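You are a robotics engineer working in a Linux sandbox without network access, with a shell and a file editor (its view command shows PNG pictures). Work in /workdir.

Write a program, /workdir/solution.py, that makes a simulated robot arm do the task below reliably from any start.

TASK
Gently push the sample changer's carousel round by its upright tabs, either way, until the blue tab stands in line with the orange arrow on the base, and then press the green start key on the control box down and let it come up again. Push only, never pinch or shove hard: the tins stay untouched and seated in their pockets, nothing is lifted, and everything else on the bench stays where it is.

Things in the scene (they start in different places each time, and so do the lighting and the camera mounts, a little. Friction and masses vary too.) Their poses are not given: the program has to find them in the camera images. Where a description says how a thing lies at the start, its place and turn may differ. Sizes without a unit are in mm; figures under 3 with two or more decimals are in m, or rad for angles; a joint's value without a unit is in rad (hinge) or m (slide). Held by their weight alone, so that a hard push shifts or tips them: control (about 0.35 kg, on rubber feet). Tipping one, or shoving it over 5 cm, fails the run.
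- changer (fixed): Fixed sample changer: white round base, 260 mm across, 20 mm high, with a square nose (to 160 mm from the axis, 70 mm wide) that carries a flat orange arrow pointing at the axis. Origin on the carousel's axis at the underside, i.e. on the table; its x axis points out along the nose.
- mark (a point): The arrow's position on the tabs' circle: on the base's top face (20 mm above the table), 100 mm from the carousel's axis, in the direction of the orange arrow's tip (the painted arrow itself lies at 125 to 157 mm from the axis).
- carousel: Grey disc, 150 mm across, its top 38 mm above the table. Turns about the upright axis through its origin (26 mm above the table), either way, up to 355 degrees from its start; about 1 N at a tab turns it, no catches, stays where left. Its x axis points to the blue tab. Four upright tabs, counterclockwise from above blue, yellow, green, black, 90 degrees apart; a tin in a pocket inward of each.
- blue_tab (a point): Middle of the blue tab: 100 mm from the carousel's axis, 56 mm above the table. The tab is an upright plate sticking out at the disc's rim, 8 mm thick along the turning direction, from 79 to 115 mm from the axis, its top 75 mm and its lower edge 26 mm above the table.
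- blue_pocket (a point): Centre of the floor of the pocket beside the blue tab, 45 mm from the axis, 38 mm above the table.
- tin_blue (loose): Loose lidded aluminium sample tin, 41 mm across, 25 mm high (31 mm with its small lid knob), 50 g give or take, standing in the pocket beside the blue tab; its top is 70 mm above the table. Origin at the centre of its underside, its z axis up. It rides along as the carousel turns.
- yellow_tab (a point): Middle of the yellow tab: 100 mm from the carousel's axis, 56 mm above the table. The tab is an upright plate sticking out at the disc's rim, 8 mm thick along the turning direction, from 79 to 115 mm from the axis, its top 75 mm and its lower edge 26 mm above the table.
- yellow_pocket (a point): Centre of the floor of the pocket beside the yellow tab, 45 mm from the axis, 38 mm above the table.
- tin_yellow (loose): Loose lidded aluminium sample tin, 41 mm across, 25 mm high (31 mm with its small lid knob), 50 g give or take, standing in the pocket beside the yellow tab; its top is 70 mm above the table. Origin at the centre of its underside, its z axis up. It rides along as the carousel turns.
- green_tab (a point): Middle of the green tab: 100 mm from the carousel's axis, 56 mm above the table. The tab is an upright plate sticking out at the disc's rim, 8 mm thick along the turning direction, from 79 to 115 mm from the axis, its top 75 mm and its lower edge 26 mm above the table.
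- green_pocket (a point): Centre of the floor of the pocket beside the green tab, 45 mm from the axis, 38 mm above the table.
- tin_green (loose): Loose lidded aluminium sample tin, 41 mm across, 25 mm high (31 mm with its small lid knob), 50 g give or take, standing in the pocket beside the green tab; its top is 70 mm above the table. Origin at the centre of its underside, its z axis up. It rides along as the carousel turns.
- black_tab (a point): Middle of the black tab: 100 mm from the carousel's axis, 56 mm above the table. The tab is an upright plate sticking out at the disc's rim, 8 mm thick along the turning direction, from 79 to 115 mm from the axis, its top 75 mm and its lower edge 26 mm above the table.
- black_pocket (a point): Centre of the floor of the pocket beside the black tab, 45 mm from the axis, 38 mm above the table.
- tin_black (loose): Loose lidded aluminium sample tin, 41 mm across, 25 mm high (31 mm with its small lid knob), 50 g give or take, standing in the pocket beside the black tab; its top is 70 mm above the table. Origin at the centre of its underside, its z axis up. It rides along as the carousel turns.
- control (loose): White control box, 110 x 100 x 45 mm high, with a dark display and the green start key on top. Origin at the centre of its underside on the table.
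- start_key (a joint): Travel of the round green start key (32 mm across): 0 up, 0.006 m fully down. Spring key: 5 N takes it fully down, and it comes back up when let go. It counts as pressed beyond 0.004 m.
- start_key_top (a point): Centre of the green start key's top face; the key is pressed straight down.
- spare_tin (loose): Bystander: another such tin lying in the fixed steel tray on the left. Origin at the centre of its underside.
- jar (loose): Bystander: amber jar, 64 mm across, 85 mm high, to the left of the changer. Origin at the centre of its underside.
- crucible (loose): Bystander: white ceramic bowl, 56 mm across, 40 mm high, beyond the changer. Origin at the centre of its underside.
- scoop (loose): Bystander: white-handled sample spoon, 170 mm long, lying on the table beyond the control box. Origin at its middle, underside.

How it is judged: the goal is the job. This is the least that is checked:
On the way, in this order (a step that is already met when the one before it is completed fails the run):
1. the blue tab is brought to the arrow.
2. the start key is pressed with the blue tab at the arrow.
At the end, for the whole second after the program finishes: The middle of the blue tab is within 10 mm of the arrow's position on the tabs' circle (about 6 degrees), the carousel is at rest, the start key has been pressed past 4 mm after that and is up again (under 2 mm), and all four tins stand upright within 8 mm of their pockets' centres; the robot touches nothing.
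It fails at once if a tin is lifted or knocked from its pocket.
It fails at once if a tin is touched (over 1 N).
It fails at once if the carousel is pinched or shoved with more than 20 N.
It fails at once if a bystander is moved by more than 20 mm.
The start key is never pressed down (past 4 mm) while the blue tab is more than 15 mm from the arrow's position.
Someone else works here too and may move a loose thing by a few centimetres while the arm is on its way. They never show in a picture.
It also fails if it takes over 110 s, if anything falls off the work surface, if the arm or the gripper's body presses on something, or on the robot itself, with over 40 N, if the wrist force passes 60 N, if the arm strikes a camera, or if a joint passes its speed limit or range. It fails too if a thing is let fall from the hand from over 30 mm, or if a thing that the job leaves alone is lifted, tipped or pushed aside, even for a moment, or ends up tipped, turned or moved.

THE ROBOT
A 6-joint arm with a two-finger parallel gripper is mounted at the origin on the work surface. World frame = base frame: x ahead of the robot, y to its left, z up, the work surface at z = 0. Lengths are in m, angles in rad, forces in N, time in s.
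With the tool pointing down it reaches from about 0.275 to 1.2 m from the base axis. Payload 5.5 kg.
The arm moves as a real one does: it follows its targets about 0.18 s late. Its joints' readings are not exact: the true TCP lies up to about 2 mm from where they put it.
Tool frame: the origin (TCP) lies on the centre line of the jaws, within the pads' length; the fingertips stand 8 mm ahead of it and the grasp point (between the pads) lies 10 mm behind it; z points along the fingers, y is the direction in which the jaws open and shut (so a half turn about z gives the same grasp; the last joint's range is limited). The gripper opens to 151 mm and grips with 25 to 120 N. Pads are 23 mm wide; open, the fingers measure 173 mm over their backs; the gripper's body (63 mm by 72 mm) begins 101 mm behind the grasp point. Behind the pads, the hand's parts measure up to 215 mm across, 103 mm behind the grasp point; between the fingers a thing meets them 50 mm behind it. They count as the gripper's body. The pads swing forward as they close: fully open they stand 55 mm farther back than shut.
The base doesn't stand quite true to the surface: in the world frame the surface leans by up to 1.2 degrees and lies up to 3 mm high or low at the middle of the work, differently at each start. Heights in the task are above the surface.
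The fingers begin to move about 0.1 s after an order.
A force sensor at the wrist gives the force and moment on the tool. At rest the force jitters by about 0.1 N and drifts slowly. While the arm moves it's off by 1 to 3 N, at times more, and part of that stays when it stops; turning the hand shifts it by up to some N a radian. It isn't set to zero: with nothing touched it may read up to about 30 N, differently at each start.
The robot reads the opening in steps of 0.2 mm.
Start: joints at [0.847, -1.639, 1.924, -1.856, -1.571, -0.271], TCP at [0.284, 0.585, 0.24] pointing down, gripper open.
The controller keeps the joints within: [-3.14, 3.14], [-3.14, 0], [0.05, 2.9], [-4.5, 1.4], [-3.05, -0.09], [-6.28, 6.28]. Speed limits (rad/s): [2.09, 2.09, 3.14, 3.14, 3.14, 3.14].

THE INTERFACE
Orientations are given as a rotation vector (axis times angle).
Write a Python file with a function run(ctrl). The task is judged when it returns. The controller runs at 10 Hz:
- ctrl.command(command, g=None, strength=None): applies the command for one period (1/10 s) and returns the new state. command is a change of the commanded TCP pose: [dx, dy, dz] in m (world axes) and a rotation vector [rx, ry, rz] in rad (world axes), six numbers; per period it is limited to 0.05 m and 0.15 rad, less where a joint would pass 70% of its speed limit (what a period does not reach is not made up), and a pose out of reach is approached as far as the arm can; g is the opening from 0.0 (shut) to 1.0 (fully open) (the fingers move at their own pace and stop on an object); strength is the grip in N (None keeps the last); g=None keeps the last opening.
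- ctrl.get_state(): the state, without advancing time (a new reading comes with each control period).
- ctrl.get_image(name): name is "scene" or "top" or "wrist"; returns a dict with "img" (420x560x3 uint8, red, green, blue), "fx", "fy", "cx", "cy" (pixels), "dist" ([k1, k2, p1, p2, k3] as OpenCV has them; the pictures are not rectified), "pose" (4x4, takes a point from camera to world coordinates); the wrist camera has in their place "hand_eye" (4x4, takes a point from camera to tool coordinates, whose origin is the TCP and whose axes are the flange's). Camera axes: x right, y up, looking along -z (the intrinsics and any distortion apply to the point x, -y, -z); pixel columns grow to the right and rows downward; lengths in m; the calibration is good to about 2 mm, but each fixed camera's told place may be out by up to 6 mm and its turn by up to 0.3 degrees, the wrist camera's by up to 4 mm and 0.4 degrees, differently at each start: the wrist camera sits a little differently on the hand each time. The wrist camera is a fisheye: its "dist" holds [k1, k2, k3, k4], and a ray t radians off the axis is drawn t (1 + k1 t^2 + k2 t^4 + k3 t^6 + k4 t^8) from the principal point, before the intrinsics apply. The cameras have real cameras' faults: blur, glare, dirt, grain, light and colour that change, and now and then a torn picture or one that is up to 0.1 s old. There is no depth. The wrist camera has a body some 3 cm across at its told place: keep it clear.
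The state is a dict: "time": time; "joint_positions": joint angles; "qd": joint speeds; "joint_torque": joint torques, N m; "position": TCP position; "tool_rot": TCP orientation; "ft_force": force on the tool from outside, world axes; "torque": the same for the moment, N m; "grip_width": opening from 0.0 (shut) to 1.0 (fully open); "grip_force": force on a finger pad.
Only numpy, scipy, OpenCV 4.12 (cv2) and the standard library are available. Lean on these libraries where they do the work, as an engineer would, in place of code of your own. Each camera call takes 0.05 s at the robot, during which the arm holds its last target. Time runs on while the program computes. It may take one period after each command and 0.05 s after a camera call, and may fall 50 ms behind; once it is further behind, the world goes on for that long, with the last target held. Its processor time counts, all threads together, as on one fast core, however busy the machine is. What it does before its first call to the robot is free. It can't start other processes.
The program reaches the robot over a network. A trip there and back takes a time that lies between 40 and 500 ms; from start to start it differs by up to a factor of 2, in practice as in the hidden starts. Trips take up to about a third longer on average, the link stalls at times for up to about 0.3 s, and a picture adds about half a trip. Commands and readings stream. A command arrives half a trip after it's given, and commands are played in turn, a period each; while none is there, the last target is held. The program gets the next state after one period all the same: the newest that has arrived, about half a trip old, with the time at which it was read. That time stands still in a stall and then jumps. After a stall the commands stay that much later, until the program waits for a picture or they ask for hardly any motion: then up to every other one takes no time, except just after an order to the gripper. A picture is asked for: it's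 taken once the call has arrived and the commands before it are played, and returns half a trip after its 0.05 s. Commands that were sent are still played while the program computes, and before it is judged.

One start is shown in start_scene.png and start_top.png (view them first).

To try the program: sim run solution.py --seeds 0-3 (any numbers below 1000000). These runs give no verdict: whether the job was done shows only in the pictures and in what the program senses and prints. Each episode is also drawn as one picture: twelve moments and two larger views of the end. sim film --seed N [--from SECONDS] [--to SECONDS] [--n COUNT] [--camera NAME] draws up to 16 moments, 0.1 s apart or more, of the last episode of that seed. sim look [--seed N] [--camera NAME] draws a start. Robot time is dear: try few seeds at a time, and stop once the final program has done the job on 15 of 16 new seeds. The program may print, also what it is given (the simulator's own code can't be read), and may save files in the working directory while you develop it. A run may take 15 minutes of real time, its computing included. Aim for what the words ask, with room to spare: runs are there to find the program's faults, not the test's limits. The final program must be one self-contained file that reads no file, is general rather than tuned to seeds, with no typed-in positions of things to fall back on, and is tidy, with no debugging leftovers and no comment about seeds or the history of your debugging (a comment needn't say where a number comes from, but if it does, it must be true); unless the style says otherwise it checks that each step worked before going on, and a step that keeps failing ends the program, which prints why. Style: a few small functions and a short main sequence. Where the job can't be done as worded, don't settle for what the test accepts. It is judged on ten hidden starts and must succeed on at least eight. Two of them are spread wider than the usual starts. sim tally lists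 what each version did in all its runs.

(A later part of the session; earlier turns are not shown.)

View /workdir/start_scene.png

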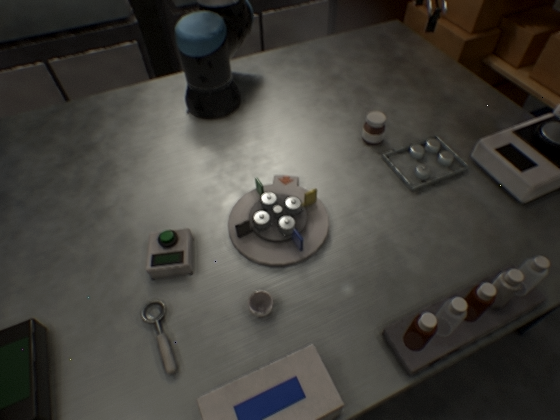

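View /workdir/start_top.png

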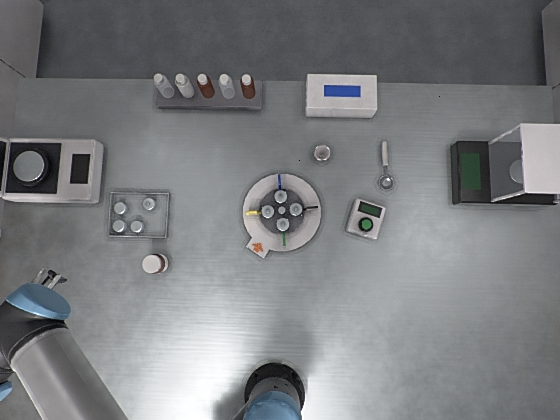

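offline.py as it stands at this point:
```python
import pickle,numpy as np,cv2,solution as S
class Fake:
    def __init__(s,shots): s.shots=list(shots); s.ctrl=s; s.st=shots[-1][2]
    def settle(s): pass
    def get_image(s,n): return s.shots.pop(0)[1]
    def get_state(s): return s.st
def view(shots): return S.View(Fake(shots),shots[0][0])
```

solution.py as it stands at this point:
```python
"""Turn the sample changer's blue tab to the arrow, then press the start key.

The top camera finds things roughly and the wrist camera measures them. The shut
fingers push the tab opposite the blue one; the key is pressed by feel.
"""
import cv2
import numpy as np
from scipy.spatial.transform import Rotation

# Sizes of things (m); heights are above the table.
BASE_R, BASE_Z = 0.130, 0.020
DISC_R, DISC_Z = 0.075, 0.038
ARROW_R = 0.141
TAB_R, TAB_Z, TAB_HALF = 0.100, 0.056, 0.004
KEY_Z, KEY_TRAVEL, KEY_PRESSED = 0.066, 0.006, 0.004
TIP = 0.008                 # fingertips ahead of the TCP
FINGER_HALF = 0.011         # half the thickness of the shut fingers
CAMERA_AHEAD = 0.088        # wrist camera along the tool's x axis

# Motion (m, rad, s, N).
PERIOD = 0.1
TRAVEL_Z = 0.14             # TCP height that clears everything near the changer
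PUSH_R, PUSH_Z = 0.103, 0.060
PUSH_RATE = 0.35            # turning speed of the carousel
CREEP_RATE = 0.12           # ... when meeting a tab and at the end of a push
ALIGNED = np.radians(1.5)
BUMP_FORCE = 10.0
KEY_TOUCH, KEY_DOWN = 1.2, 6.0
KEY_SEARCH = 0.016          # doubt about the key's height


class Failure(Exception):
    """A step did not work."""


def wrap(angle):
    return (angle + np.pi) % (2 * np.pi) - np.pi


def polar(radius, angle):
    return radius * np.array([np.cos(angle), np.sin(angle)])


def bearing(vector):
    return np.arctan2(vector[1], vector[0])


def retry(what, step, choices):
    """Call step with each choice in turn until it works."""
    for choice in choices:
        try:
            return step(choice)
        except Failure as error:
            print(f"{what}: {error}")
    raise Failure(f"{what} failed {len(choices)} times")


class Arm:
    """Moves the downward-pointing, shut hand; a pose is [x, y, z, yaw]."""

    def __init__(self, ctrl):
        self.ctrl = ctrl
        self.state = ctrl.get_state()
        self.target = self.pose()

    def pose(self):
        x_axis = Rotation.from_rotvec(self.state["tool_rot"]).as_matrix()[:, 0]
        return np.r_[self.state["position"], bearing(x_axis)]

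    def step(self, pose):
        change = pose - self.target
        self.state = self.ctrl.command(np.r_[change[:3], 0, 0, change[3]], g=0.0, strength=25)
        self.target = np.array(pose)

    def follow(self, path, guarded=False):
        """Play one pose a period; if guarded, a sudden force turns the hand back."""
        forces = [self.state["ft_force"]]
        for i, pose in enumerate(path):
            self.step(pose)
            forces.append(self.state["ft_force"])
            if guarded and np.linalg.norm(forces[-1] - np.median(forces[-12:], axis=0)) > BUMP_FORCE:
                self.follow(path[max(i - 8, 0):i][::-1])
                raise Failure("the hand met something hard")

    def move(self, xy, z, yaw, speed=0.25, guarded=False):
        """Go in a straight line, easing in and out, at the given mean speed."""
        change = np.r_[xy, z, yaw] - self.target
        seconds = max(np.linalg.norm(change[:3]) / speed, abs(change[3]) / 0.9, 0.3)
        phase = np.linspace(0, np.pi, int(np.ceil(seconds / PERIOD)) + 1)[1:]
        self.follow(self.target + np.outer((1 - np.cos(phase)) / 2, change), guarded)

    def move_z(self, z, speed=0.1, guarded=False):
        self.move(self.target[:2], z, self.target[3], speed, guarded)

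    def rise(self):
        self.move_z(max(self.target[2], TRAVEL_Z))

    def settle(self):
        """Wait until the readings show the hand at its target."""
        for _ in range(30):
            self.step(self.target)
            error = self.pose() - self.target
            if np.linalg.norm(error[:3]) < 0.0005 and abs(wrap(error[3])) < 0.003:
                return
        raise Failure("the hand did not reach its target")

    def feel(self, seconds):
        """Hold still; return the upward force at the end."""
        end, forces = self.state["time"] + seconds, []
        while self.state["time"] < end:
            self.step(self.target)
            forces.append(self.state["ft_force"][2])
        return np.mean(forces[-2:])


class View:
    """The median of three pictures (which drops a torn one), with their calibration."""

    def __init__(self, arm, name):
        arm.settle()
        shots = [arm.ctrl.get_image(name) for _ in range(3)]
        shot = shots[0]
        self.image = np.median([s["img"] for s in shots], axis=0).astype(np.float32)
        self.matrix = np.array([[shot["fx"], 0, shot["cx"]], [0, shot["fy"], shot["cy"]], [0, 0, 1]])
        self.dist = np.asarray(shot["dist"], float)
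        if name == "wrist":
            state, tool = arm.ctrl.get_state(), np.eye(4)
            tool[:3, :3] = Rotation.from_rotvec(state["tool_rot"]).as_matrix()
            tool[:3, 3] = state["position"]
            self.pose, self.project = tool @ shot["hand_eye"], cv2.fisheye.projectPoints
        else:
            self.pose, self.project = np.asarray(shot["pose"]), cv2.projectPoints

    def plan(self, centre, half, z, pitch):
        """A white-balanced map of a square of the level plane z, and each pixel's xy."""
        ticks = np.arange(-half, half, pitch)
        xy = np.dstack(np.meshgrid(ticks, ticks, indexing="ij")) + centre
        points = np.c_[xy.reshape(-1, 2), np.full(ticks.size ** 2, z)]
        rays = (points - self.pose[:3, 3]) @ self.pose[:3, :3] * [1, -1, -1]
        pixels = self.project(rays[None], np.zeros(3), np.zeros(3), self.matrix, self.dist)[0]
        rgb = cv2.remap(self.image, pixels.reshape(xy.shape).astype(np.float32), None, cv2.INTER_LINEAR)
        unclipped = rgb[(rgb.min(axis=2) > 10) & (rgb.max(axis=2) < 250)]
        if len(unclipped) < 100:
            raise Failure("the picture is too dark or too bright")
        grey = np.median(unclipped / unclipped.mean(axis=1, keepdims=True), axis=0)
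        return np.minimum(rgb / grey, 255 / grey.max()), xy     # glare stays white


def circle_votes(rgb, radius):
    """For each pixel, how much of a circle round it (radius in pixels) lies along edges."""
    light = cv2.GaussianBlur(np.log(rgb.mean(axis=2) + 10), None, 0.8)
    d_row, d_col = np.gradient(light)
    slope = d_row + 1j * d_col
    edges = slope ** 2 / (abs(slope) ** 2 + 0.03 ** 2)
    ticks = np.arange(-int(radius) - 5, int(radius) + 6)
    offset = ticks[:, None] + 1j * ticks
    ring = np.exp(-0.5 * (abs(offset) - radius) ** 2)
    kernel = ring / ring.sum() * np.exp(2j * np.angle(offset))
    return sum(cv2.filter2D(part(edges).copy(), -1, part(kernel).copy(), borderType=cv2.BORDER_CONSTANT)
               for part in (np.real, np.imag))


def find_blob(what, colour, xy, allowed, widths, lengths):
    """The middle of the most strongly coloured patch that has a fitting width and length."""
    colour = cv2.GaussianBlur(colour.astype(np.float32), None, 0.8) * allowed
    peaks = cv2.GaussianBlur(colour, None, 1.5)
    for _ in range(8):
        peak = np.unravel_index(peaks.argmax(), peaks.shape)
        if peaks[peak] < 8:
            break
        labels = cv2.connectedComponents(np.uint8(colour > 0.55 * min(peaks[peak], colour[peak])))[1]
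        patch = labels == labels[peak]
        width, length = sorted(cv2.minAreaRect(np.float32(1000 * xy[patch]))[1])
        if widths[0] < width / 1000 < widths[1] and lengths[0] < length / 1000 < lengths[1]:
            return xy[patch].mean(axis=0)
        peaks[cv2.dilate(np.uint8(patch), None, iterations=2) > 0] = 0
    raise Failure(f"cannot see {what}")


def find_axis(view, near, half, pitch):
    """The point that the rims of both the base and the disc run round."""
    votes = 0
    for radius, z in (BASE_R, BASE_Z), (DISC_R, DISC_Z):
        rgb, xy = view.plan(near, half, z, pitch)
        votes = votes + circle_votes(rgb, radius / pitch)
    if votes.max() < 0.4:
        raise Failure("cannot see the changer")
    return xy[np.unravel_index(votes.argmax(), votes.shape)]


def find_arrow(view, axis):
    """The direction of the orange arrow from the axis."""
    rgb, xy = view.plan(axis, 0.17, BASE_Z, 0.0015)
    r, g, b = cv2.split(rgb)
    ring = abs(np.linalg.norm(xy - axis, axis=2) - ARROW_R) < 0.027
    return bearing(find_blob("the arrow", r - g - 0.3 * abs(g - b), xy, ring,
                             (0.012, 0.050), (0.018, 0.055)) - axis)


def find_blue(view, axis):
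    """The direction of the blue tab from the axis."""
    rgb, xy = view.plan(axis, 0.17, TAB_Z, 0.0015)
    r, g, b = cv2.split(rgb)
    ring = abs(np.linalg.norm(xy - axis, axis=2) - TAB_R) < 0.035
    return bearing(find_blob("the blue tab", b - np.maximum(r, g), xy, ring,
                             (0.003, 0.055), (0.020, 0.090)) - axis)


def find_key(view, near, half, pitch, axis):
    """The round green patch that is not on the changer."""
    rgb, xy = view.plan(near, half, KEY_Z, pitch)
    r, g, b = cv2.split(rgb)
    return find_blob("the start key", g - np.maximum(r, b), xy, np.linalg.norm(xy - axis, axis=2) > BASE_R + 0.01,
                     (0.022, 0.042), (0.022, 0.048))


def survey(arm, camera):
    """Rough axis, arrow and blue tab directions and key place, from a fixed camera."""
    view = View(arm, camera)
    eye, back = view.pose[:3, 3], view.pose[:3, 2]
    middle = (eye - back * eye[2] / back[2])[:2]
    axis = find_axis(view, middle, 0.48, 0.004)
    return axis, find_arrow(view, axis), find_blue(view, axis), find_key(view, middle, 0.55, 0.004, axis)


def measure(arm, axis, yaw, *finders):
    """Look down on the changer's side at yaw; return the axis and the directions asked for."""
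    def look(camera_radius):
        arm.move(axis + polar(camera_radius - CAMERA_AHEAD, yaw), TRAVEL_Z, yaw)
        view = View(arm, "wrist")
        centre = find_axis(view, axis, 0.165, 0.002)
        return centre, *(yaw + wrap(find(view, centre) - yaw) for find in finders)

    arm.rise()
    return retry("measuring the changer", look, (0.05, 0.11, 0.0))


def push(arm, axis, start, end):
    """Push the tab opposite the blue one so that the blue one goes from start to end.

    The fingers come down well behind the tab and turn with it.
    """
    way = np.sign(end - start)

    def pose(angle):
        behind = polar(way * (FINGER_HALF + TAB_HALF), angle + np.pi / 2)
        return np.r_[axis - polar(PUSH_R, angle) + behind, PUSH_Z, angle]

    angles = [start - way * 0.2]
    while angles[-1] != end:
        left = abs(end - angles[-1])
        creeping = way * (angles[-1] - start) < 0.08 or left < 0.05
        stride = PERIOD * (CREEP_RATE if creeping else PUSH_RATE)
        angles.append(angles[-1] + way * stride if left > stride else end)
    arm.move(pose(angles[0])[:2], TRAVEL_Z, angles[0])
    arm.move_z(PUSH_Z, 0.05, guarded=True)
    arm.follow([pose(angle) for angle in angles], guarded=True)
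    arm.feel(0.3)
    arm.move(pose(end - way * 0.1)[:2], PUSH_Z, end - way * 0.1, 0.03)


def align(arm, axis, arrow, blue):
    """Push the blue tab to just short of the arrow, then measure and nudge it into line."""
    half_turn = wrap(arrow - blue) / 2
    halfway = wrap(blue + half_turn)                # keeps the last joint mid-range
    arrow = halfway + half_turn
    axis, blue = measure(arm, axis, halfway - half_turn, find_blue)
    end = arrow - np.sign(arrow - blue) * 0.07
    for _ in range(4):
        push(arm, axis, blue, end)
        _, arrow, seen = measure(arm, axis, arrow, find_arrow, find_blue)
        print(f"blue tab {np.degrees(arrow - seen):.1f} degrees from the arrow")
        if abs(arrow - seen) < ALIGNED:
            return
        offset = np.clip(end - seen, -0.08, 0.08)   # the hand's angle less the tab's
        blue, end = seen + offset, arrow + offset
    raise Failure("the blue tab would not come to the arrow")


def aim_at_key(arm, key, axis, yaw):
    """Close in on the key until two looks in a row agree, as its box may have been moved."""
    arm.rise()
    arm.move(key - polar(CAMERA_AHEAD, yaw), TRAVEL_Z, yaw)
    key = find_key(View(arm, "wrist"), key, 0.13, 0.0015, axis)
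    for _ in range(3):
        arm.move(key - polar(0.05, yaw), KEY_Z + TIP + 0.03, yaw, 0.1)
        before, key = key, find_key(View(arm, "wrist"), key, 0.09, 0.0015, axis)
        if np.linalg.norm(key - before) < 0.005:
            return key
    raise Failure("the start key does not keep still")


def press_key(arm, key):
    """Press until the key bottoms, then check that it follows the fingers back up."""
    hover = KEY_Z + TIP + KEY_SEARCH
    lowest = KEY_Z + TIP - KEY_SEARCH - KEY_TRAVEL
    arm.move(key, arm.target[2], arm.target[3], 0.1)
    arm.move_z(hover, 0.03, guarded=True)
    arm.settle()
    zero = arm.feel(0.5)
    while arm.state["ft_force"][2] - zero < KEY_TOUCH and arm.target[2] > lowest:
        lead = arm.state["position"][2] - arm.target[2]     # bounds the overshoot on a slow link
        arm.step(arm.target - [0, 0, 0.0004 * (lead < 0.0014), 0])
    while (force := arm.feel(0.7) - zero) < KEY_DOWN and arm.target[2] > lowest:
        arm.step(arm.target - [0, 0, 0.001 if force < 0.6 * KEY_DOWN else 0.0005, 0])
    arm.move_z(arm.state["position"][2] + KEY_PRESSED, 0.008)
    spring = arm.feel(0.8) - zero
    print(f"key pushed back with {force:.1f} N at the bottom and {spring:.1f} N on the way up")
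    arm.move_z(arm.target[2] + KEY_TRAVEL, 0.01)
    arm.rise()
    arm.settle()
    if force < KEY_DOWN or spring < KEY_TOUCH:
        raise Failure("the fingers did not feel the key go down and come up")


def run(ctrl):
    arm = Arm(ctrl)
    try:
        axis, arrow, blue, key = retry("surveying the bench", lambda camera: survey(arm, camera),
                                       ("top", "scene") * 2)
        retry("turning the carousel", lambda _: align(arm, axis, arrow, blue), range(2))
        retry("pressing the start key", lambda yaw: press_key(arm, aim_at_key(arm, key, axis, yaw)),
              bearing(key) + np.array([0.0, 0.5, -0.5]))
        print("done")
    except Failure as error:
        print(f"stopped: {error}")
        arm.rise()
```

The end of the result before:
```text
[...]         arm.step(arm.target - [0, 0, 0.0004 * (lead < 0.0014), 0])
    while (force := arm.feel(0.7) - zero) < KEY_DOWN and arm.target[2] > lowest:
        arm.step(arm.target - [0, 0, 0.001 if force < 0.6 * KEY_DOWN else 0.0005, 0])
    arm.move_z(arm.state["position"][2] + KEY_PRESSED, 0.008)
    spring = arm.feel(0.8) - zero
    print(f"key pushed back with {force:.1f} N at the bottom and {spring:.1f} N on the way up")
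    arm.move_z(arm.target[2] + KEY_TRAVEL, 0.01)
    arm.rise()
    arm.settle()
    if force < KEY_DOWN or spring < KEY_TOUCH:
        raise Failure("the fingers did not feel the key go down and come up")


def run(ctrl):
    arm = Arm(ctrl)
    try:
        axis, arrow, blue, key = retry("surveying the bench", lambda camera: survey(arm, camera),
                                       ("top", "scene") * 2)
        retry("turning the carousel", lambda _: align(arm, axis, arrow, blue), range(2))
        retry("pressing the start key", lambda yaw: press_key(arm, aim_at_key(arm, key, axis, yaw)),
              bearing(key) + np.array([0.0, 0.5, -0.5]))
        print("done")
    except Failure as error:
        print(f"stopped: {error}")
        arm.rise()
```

```bash
cd /workdir; python3 - <<'E'
from offline import *
T=[]
for tag in ('6e8b06b5','313b999f'):
  C,I=pickle.load(open(f'data/{tag}.pkl','rb'))
  ax=S.survey(Fake(I[:3]),'top')[0]
  v=view(I[9:12]);c=S.find_axis(v,ax,.165,.002);a=S.find_arrow(v,c)
  rgb,xy=v.plan(c,.18,.02,.0007);r,g,b=cv2.split(rgb);o=r-g-.3*abs(g-b);bl=b-np.maximum(r,g)
  px=lambda p:tuple(int(round(x)) for x in ((p-xy[0,0])/.0007)[::-1])
  A=np.clip(rgb[...,::-1],0,255).astype('u1').copy();B=np.clip(np.dstack([bl*4,o*0,o*4]),0,255).astype('u1').copy()
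  for X in A,B: cv2.circle(X,px(c),186,(0,255,0));cv2.line(X,px(c),px(c+S.polar(.2,a)),(0,255,0))
  T.append(np.hstack([A,B]))
cv2.imwrite('m.png',np.vstack(T))
E
```

View /workdir/m.png

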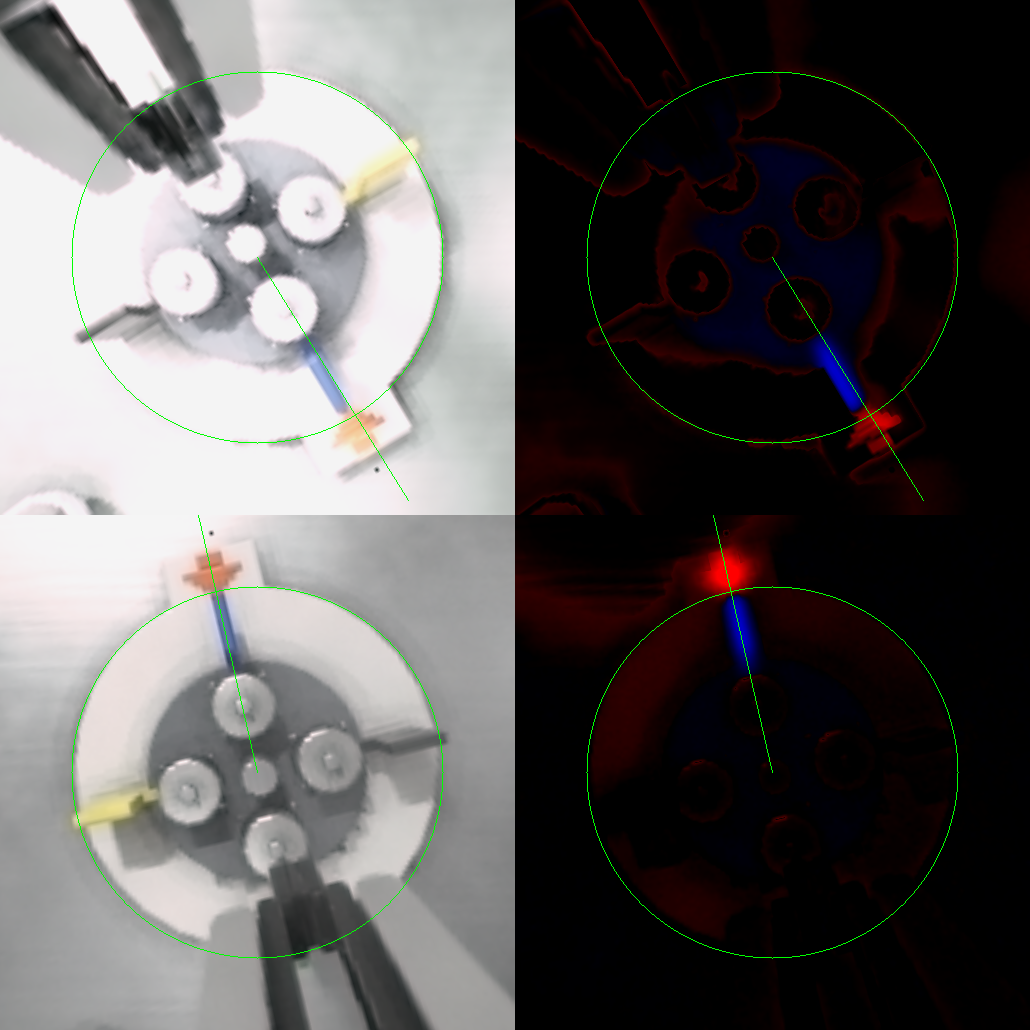

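```bash
cd /workdir; cat > t6.py <<'E'
from offline import *
import glob
def mk(f):
    def fa(view,axis):
        rgb,xy=view.plan(axis,.17,.02,.0015);ring=abs(np.linalg.norm(xy-axis,axis=2)-.141)<.027
        try: return np.degrees(S.bearing(S.find_blob('a',f(*cv2.split(rgb)),xy,ring,(.012,.05),(.018,.055))-axis))
        except S.Failure: return np.nan
    return fa
F=[mk(lambda r,g,b:r-g-.3*abs(g-b)),mk(lambda r,g,b:r-g),mk(lambda r,g,b:np.minimum(r-b,2*(r-g)))]
for f in sorted(glob.glob('data/????????.pkl')):
    C,I=pickle.load(open(f,'rb'));v=view(I[:3]);ax=S.find_axis(v,np.array([.58,0]),.48,.004)
    t=np.array([fa(v,ax) for fa in F])
    g=[I[i:i+3] for i in range(3,len(I),3) if I[i][0]=='wrist' and np.linalg.norm(I[i][2]['position'][:2]-ax)<.1][-1]
    v=view(g);c=S.find_axis(v,ax,.165,.002);w=np.array([fa(v,c) for fa in F])
    print(f,(t-t[0]).round(1),(w-t).round(1),(w-np.degrees(S.find_blue(v,c))).round(1))
L=pickle.load(open('data/probe.pkl','rb'));D=[]
for i in range(1,62):
    if i==9:continue
    j=int(i>=50);im=dict(L[j][1]); im['img']=cv2.imread(f'pics/look_{i}.png')[...,::-1]
    v=view([(L[j][0],im,L[j][2])]*3);ax=S.find_axis(v,np.array([.58,0]),.48,.004);t=np.array([fa(v,ax) for fa in F]);D.append(t-t[0])
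print(np.array(D).round(1).T)
E
python3 t6.py
```

```text
data/0c8511aa.pkl [ 0.  -0.1 -0.2] [0.9 1.  1.2] [-0.1 -0.1 -0.1]
data/313b999f.pkl [0.  0.1 0.3] [0.4 0.2 0.1] [0.1 0.1 0.1]
data/3d135c8c.pkl [0. 0. 0.] [-0.  -0.  -0.1] [-1.8 -1.8 -1.9]
data/46030352.pkl [0.  0.  0.1] [0.6 0.6 0.6] [0.1 0.1 0.2]
data/4c9f942c.pkl [ 0.  -0.  -0.1] [0.5 0.5 0.7] [-0.2 -0.2 -0.1]
data/55cbeea0.pkl [ 0.  -0.  -0.3] [0.6 0.6 0.9] [-0.   0.   0.1]
data/581602c7.pkl [0.  0.  0.1] [0.4 0.3 0.3] [-0.2 -0.3 -0.3]
data/5a799417.pkl [ 0. -0.  0.] [-0.8 -0.7 -0.7] [-0.  -0.   0.1]
data/5c750a17.pkl [ 0.  -0.  -0.1] [0.2 0.2 0.2] [0.3 0.3 0.2]
data/6e8b06b5.pkl [ 0.   0.  -0.1] [3.7 3.  2.5] [1.7 1.  0.4]
data/723552af.pkl [ 0.  -0.1 -0.3] [-0.6 -0.6 -0.5] [ 0.  -0.1 -0.2]
data/7fce40e4.pkl [ 0.  -0.1 -0.1] [0.3 0.4 0.5] [2.1 2.1 2.2]
data/ee4dcd06.pkl [0. 0. 0.] [1.1 1.1 1.1] [-0.2 -0.2 -0.1]
[[ 0.   0.   0.   0.   0.   0.   0.   0.   0.   0.   0.   0.   0.   0.
   0.   0.   0.   0.   0.   0.   0.   0.   0.   0.   0.   0.   0.   0.
   0.   0.   0.   0.   0.   0.   0.   0.   0.   0.   0.   0.   0.   0.
   0.   0.   0.   0.   0.   0.   0.   0.   0.   0.   0.   0.   0.   0.
   0.   0.   0.   0. ]
 [ 0.  -0.  -0.  -0.1 -0.   0.1  0.   0.   0.1  0.1  0.   0.   0.   0.
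  -0.   0.  -0.  -0.1 -0.   0.  -0.1  0.  -0.1 -0.   0.   0.1  0.1 -0.
  -0.   0.  -0.  -0.   0.  -0.  -0.1  0.  -0.  -0.   0.  -0.   0.  -0.
  -0.  -0.  -0.   0.1  0.  -0.   0.   0.1 -0.   0.  -0.1  0.1 -0.1  0.1
  -0.1 -0.   0.   0.2]
 [ 0.   0.1 -0.1 -0.1 -0.   0.1  0.1  0.   0.2  0.2 -0.  -0.   0.1  0.1
  -0.1  0.  -0.1 -0.1 -0.1  0.1 -0.1  0.  -0.1 -0.1  0.1  0.   0.2 -0.1
  -0.1  0.1 -0.1 -0.1 -0.  -0.  -0.1  0.   0.  -0.   0.1 -0.   0.1 -0.
  -0.  -0.  -0.1  0.2  0.  -0.1  0.1  0.  -0.1  0.1 -0.2  0.4 -0.3  0.4
  -0.2 -0.3  0.1 -0.1]]
```

```bash
cd /workdir; sed -i 's/r - g - 0.3 \* abs(g - b), xy/np.minimum(r - b, 2 * (r - g)), xy/; s/^The top camera finds things roughly/A fixed camera finds things roughly/' solution.py; grep -n "np.minimum(r - b" solution.py; sim run solution.py --seeds 2000-2007 | tee outA.txt
```

```text
196:    return bearing(find_blob("the arrow", np.minimum(r - b, 2 * (r - g)), xy, ring,
seed 2000: ran (57.29 s, 0.23 s of it while the program computed)
  peaks (forces smoothed over 0.04 s; joint_speed as a share of its limit): {'wrist_N': 7.9, 'joint_speed': 0.53}
  printed:
    blue tab -6.5 degrees from the arrow
    blue tab 0.5 degrees from the arrow
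    key pushed back with 6.3 N at the bottom and 2.6 N on the way up
    done
seed 2001: ran (62.31 s, 0.28 s of it while the program computed)
  peaks (forces smoothed over 0.04 s; joint_speed as a share of its limit): {'wrist_N': 14.45, 'joint_speed': 0.33}
  printed:
    blue tab 9.1 degrees from the arrow
    blue tab 0.4 degrees from the arrow
    key pushed back with 12.3 N at the bottom and 2.0 N on the way up
    done
seed 2002: ran (51.57 s, 0.24 s of it while the program computed)
  peaks (forces smoothed over 0.04 s; joint_speed as a share of its limit): {'wrist_N': 9.46, 'joint_speed': 0.6}
  printed:
    blue tab -4.6 degrees from the arrow
    blue tab 0.5 degrees from the arrow
    key pushed back with 8.7 N at the bottom and 2.4 N on the way up
    done
seed 2003: ran (59.08 s, 0.25 s of it while the program computed)
  peaks (forces smoothed over 0.04 s; joint_speed as a share of its limit): {'wrist_N': 9.44, 'joint_speed': 0.58}
  printed:
    blue tab -2.3 degrees from the arrow
    blue tab 0.3 degrees from the arrow
    key pushed back with 8.1 N at the bottom and 2.2 N on the way up
    done
seed 2004: ran (60.58 s, 0.21 s of it while the program computed)
  peaks (forces smoothed over 0.04 s; joint_speed as a share of its limit): {'wrist_N': 9.66, 'joint_speed': 0.3}
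  printed:
    blue tab 3.8 degrees from the arrow
    blue tab -0.1 degrees from the arrow
    key pushed back with 8.9 N at the bottom and 2.8 N on the way up
    done
seed 2005: ran (64.19 s, 0.24 s of it while the program computed)
  peaks (forces smoothed over 0.04 s; joint_speed as a share of its limit): {'wrist_N': 13.64, 'joint_speed': 0.35}
  printed:
    blue tab 2.3 degrees from the arrow
    blue tab -0.4 degrees from the arrow
    key pushed back with 12.0 N at the bottom and 2.7 N on the way up
    done
seed 2006: ran (62.28 s, 0.25 s of it while the program computed)
  peaks (forces smoothed over 0.04 s; joint_speed as a share of its limit): {'wrist_N': 8.76, 'joint_speed': 0.39}
  printed:
    blue tab 4.5 degrees from the arrow
    blue tab -1.0 degrees from the arrow
    key pushed back with 7.6 N at the bottom and 1.9 N on the way up
    done
seed 2007: ran (63.85 s, 0.28 s of it while the program computed)
  peaks (forces smoothed over 0.04 s; joint_speed as a share of its limit): {'wrist_N': 10.87, 'joint_speed': 0.55}
  printed:
    blue tab -7.2 degrees from the arrow
    blue tab 1.4 degrees from the arrow
    key pushed back with 10.0 N at the bottom and 2.2 N on the way up
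    done
seed 2000 drawn, picture: /workdir/pics/film_22_2000.png
seed 2001 drawn, picture: /workdir/pics/film_22_2001.png
seed 2002 drawn, picture: /workdir/pics/film_22_2002.png
seed 2003 drawn, picture: /workdir/pics/film_22_2003.png
seed 2004 drawn, picture: /workdir/pics/film_22_2004.png
seed 2005 drawn, picture: /workdir/pics/film_22_2005.png
seed 2006 drawn, picture: /workdir/pics/film_22_2006.png
seed 2007 drawn, picture: /workdir/pics/film_22_2007.png
8 run
```

```bash
cd /workdir; sim run solution.py --seeds 2008-2015 | tee outB.txt | grep -v drawn; python3 - <<'E'
import cv2,numpy as np,glob
F=sorted(glob.glob('pics/film_*_20[01]?.png'),key=lambda f:f[-8:])
for k in (0,1):
  T=[]
  for f in F[8*k:8*k+8]:
    I=cv2.imread(f);a=cv2.resize(I[0:225,0:300][30:200,50:270],(427,330),interpolation=cv2.INTER_CUBIC);b=cv2.resize(I[450:675,900:][30:200,50:270],(427,330),interpolation=cv2.INTER_CUBIC)
    c=cv2.resize(I[780:1000,740:1060],(480,330),interpolation=cv2.INTER_CUBIC);o=np.hstack([a,b,c]);cv2.putText(o,f[-8:-4],(4,20),0,.7,(0,255,255),2);T.append(cv2.resize(o,None,fx=.75,fy=.75,interpolation=cv2.INTER_AREA))
  cv2.imwrite(f'e{k}.png',np.vstack([np.hstack(T[i:i+2]) for i in range(0,8,2)]))
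E
```

View /workdir/e0.png

View /workdir/e1.png

```text
seed 2008: ran (55.22 s, 0.25 s of it while the program computed)
  peaks (forces smoothed over 0.04 s; joint_speed as a share of its limit): {'wrist_N': 9.02, 'joint_speed': 0.41}
  printed:
    blue tab 7.1 degrees from the arrow
    blue tab -0.6 degrees from the arrow
    key pushed back with 8.1 N at the bottom and 2.0 N on the way up
    done
seed 2009: ran (58.17 s, 0.23 s of it while the program computed)
  peaks (forces smoothed over 0.04 s; joint_speed as a share of its limit): {'wrist_N': 12.19, 'joint_speed': 0.39}
  printed:
    blue tab -5.1 degrees from the arrow
    blue tab 0.4 degrees from the arrow
    key pushed back with 10.6 N at the bottom and 2.5 N on the way up
    done
seed 2010: ran (58.99 s, 0.23 s of it while the program computed)
  peaks (forces smoothed over 0.04 s; joint_speed as a share of its limit): {'wrist_N': 10.4, 'joint_speed': 0.6}
  printed:
    blue tab 7.5 degrees from the arrow
    blue tab -0.3 degrees from the arrow
    key pushed back with 9.2 N at the bottom and 2.6 N on the way up
    done
seed 2011: ran (57.13 s, 0.25 s of it while the program computed)
  peaks (forces smoothed over 0.04 s; joint_speed as a share of its limit): {'wrist_N': 12.96, 'joint_speed': 0.6}
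  printed:
    blue tab -2.7 degrees from the arrow
    blue tab 0.4 degrees from the arrow
    key pushed back with 11.2 N at the bottom and 2.3 N on the way up
    done
seed 2012: ran (55.87 s, 0.23 s of it while the program computed)
  peaks (forces smoothed over 0.04 s; joint_speed as a share of its limit): {'wrist_N': 9.0, 'joint_speed': 0.51}
  printed:
    blue tab -5.8 degrees from the arrow
    blue tab 0.5 degrees from the arrow
    key pushed back with 7.9 N at the bottom and 2.2 N on the way up
    done
seed 2013: ran (55.11 s, 0.22 s of it while the program computed)
  peaks (forces smoothed over 0.04 s; joint_speed as a share of its limit): {'wrist_N': 14.06, 'joint_speed': 0.36}
  printed:
    blue tab 3.3 degrees from the arrow
    blue tab -0.0 degrees from the arrow
    key pushed back with 12.1 N at the bottom and 2.3 N on the way up
    done
seed 2014: ran (56.03 s, 0.21 s of it while the program computed)
  peaks (forces smoothed over 0.04 s; joint_speed as a share of its limit): {'wrist_N': 11.13, 'joint_speed': 0.33}
  printed:
    blue tab 6.5 degrees from the arrow
    blue tab -0.6 degrees from the arrow
    key pushed back with 9.6 N at the bottom and 2.5 N on the way up
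    done
seed 2015: ran (52.99 s, 0.23 s of it while the program computed)
  peaks (forces smoothed over 0.04 s; joint_speed as a share of its limit): {'wrist_N': 13.69, 'joint_speed': 0.36}
  printed:
    blue tab 3.8 degrees from the arrow
    blue tab -0.3 degrees from the arrow
    key pushed back with 12.1 N at the bottom and 2.4 N on the way up
    done
8 run
```

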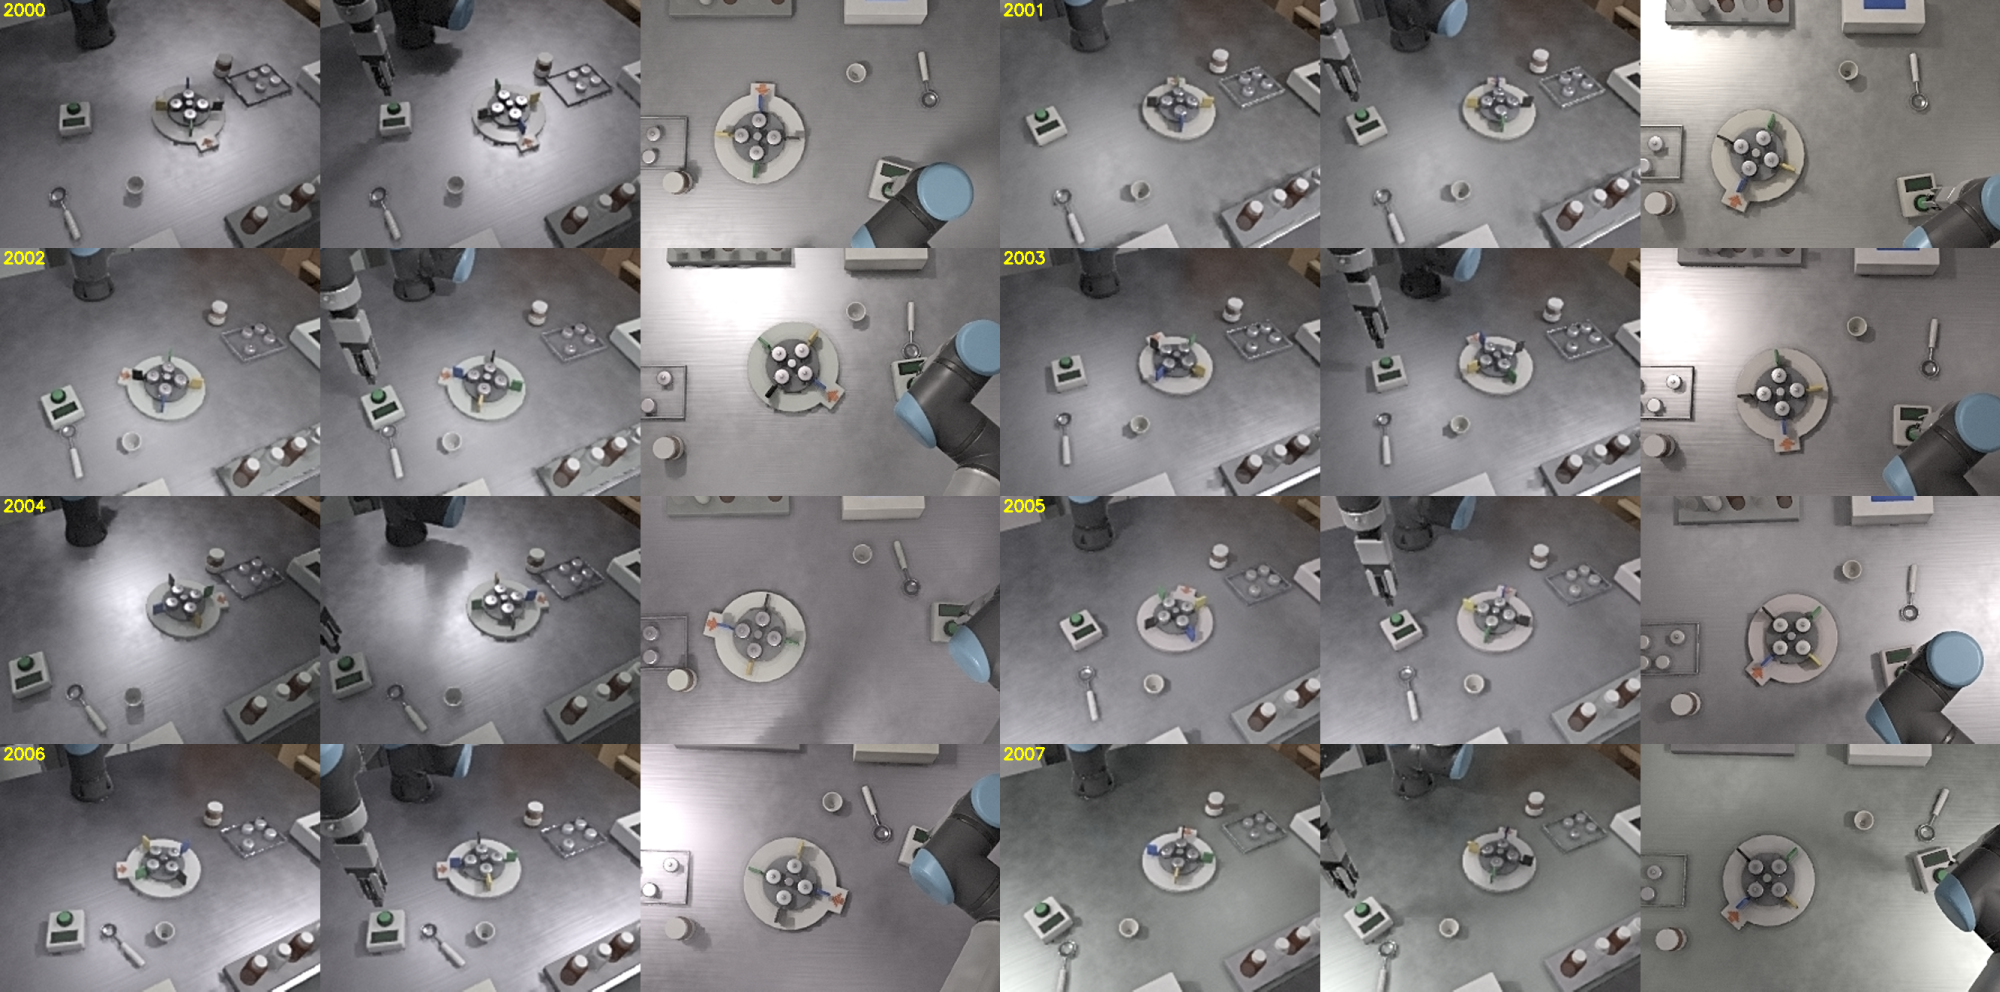

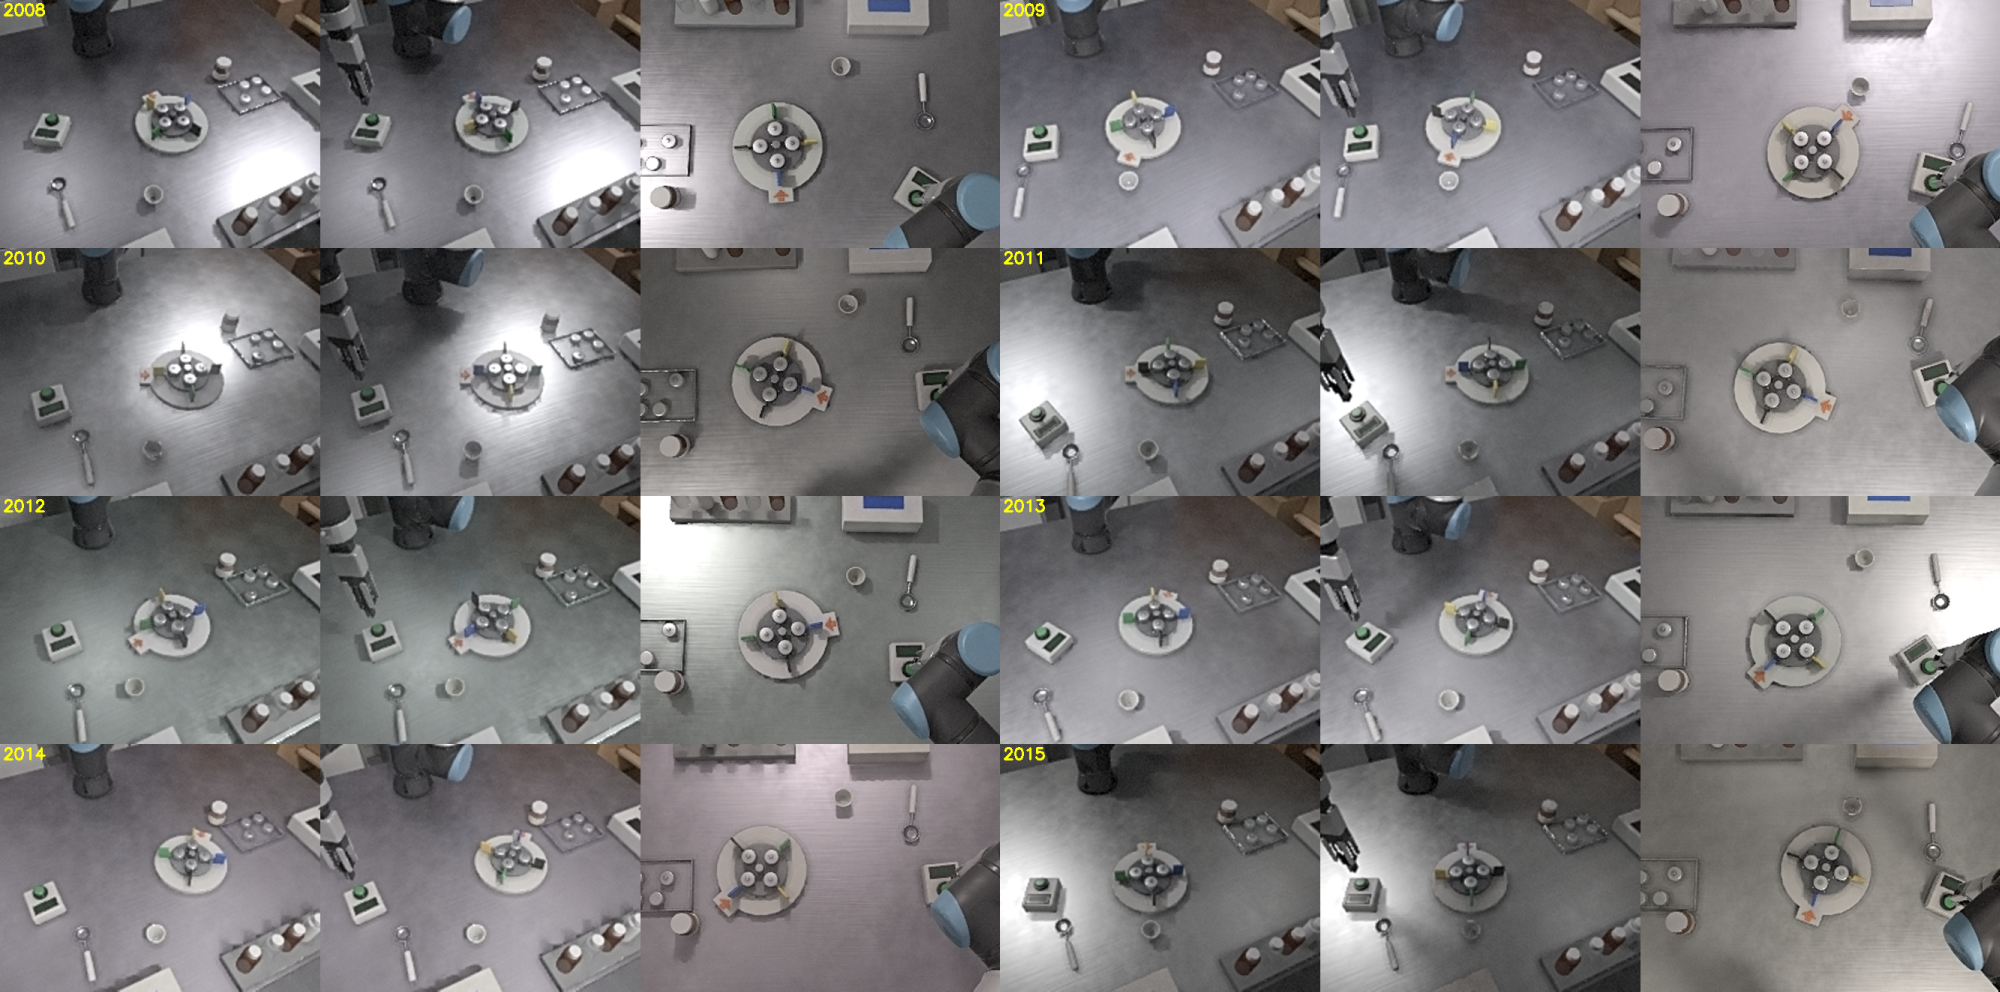

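```bash
cd /workdir; python3 - <<'E'
from offline import *
import glob
n=ok=0
for f in sorted(glob.glob('data/????????.pkl')):
    C,I=pickle.load(open(f,'rb'));ax,a,b,k=S.survey(Fake(I[:3]),'top');v=view(I[-6:-3]);k0=S.find_key(v,k,.13,.0015,ax)
    for t in np.arange(8)*np.pi/4:
        n+=1
        try: ok+=np.linalg.norm(S.find_key(v,k+S.polar(.06,t),.13,.0015,ax)-k0)<.002
        except S.Failure: pass
print(ok,n)
E
sim tally; mkdir -p dev; mv probe.py tail.py dev.py offline.py rect.py t?.py out*.txt m.png m2.png e?.png data dev/; rm -rf __pycache__; ls
```

```text
104 104
version 1, probe.py: 1 runs, on seeds 1; peak wrist force 2 N, highest fall 0 mm, largest shift of a thing to be left alone 0 mm
version 2, dev.py: 1 runs, on seeds 1; peak wrist force 11 N, highest fall 0 mm, largest shift of a thing to be left alone 0 mm
version 3, dev.py: 4 runs, on seeds 3,5,11,16; peak wrist force 12 N, highest fall 0 mm, largest shift of a thing to be left alone 0 mm
version 4, dev.py: 8 runs, on seeds 1000-1007; peak wrist force 14 N, highest fall 0 mm, largest shift of a thing to be left alone 0 mm
version 5, solution.py as it stands: 16 runs, on seeds 2000-2015; peak wrist force 14 N, highest fall 0 mm, largest shift of a thing to be left alone 0 mm
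dev
pics
solution.py
start_scene.png
start_top.png
```

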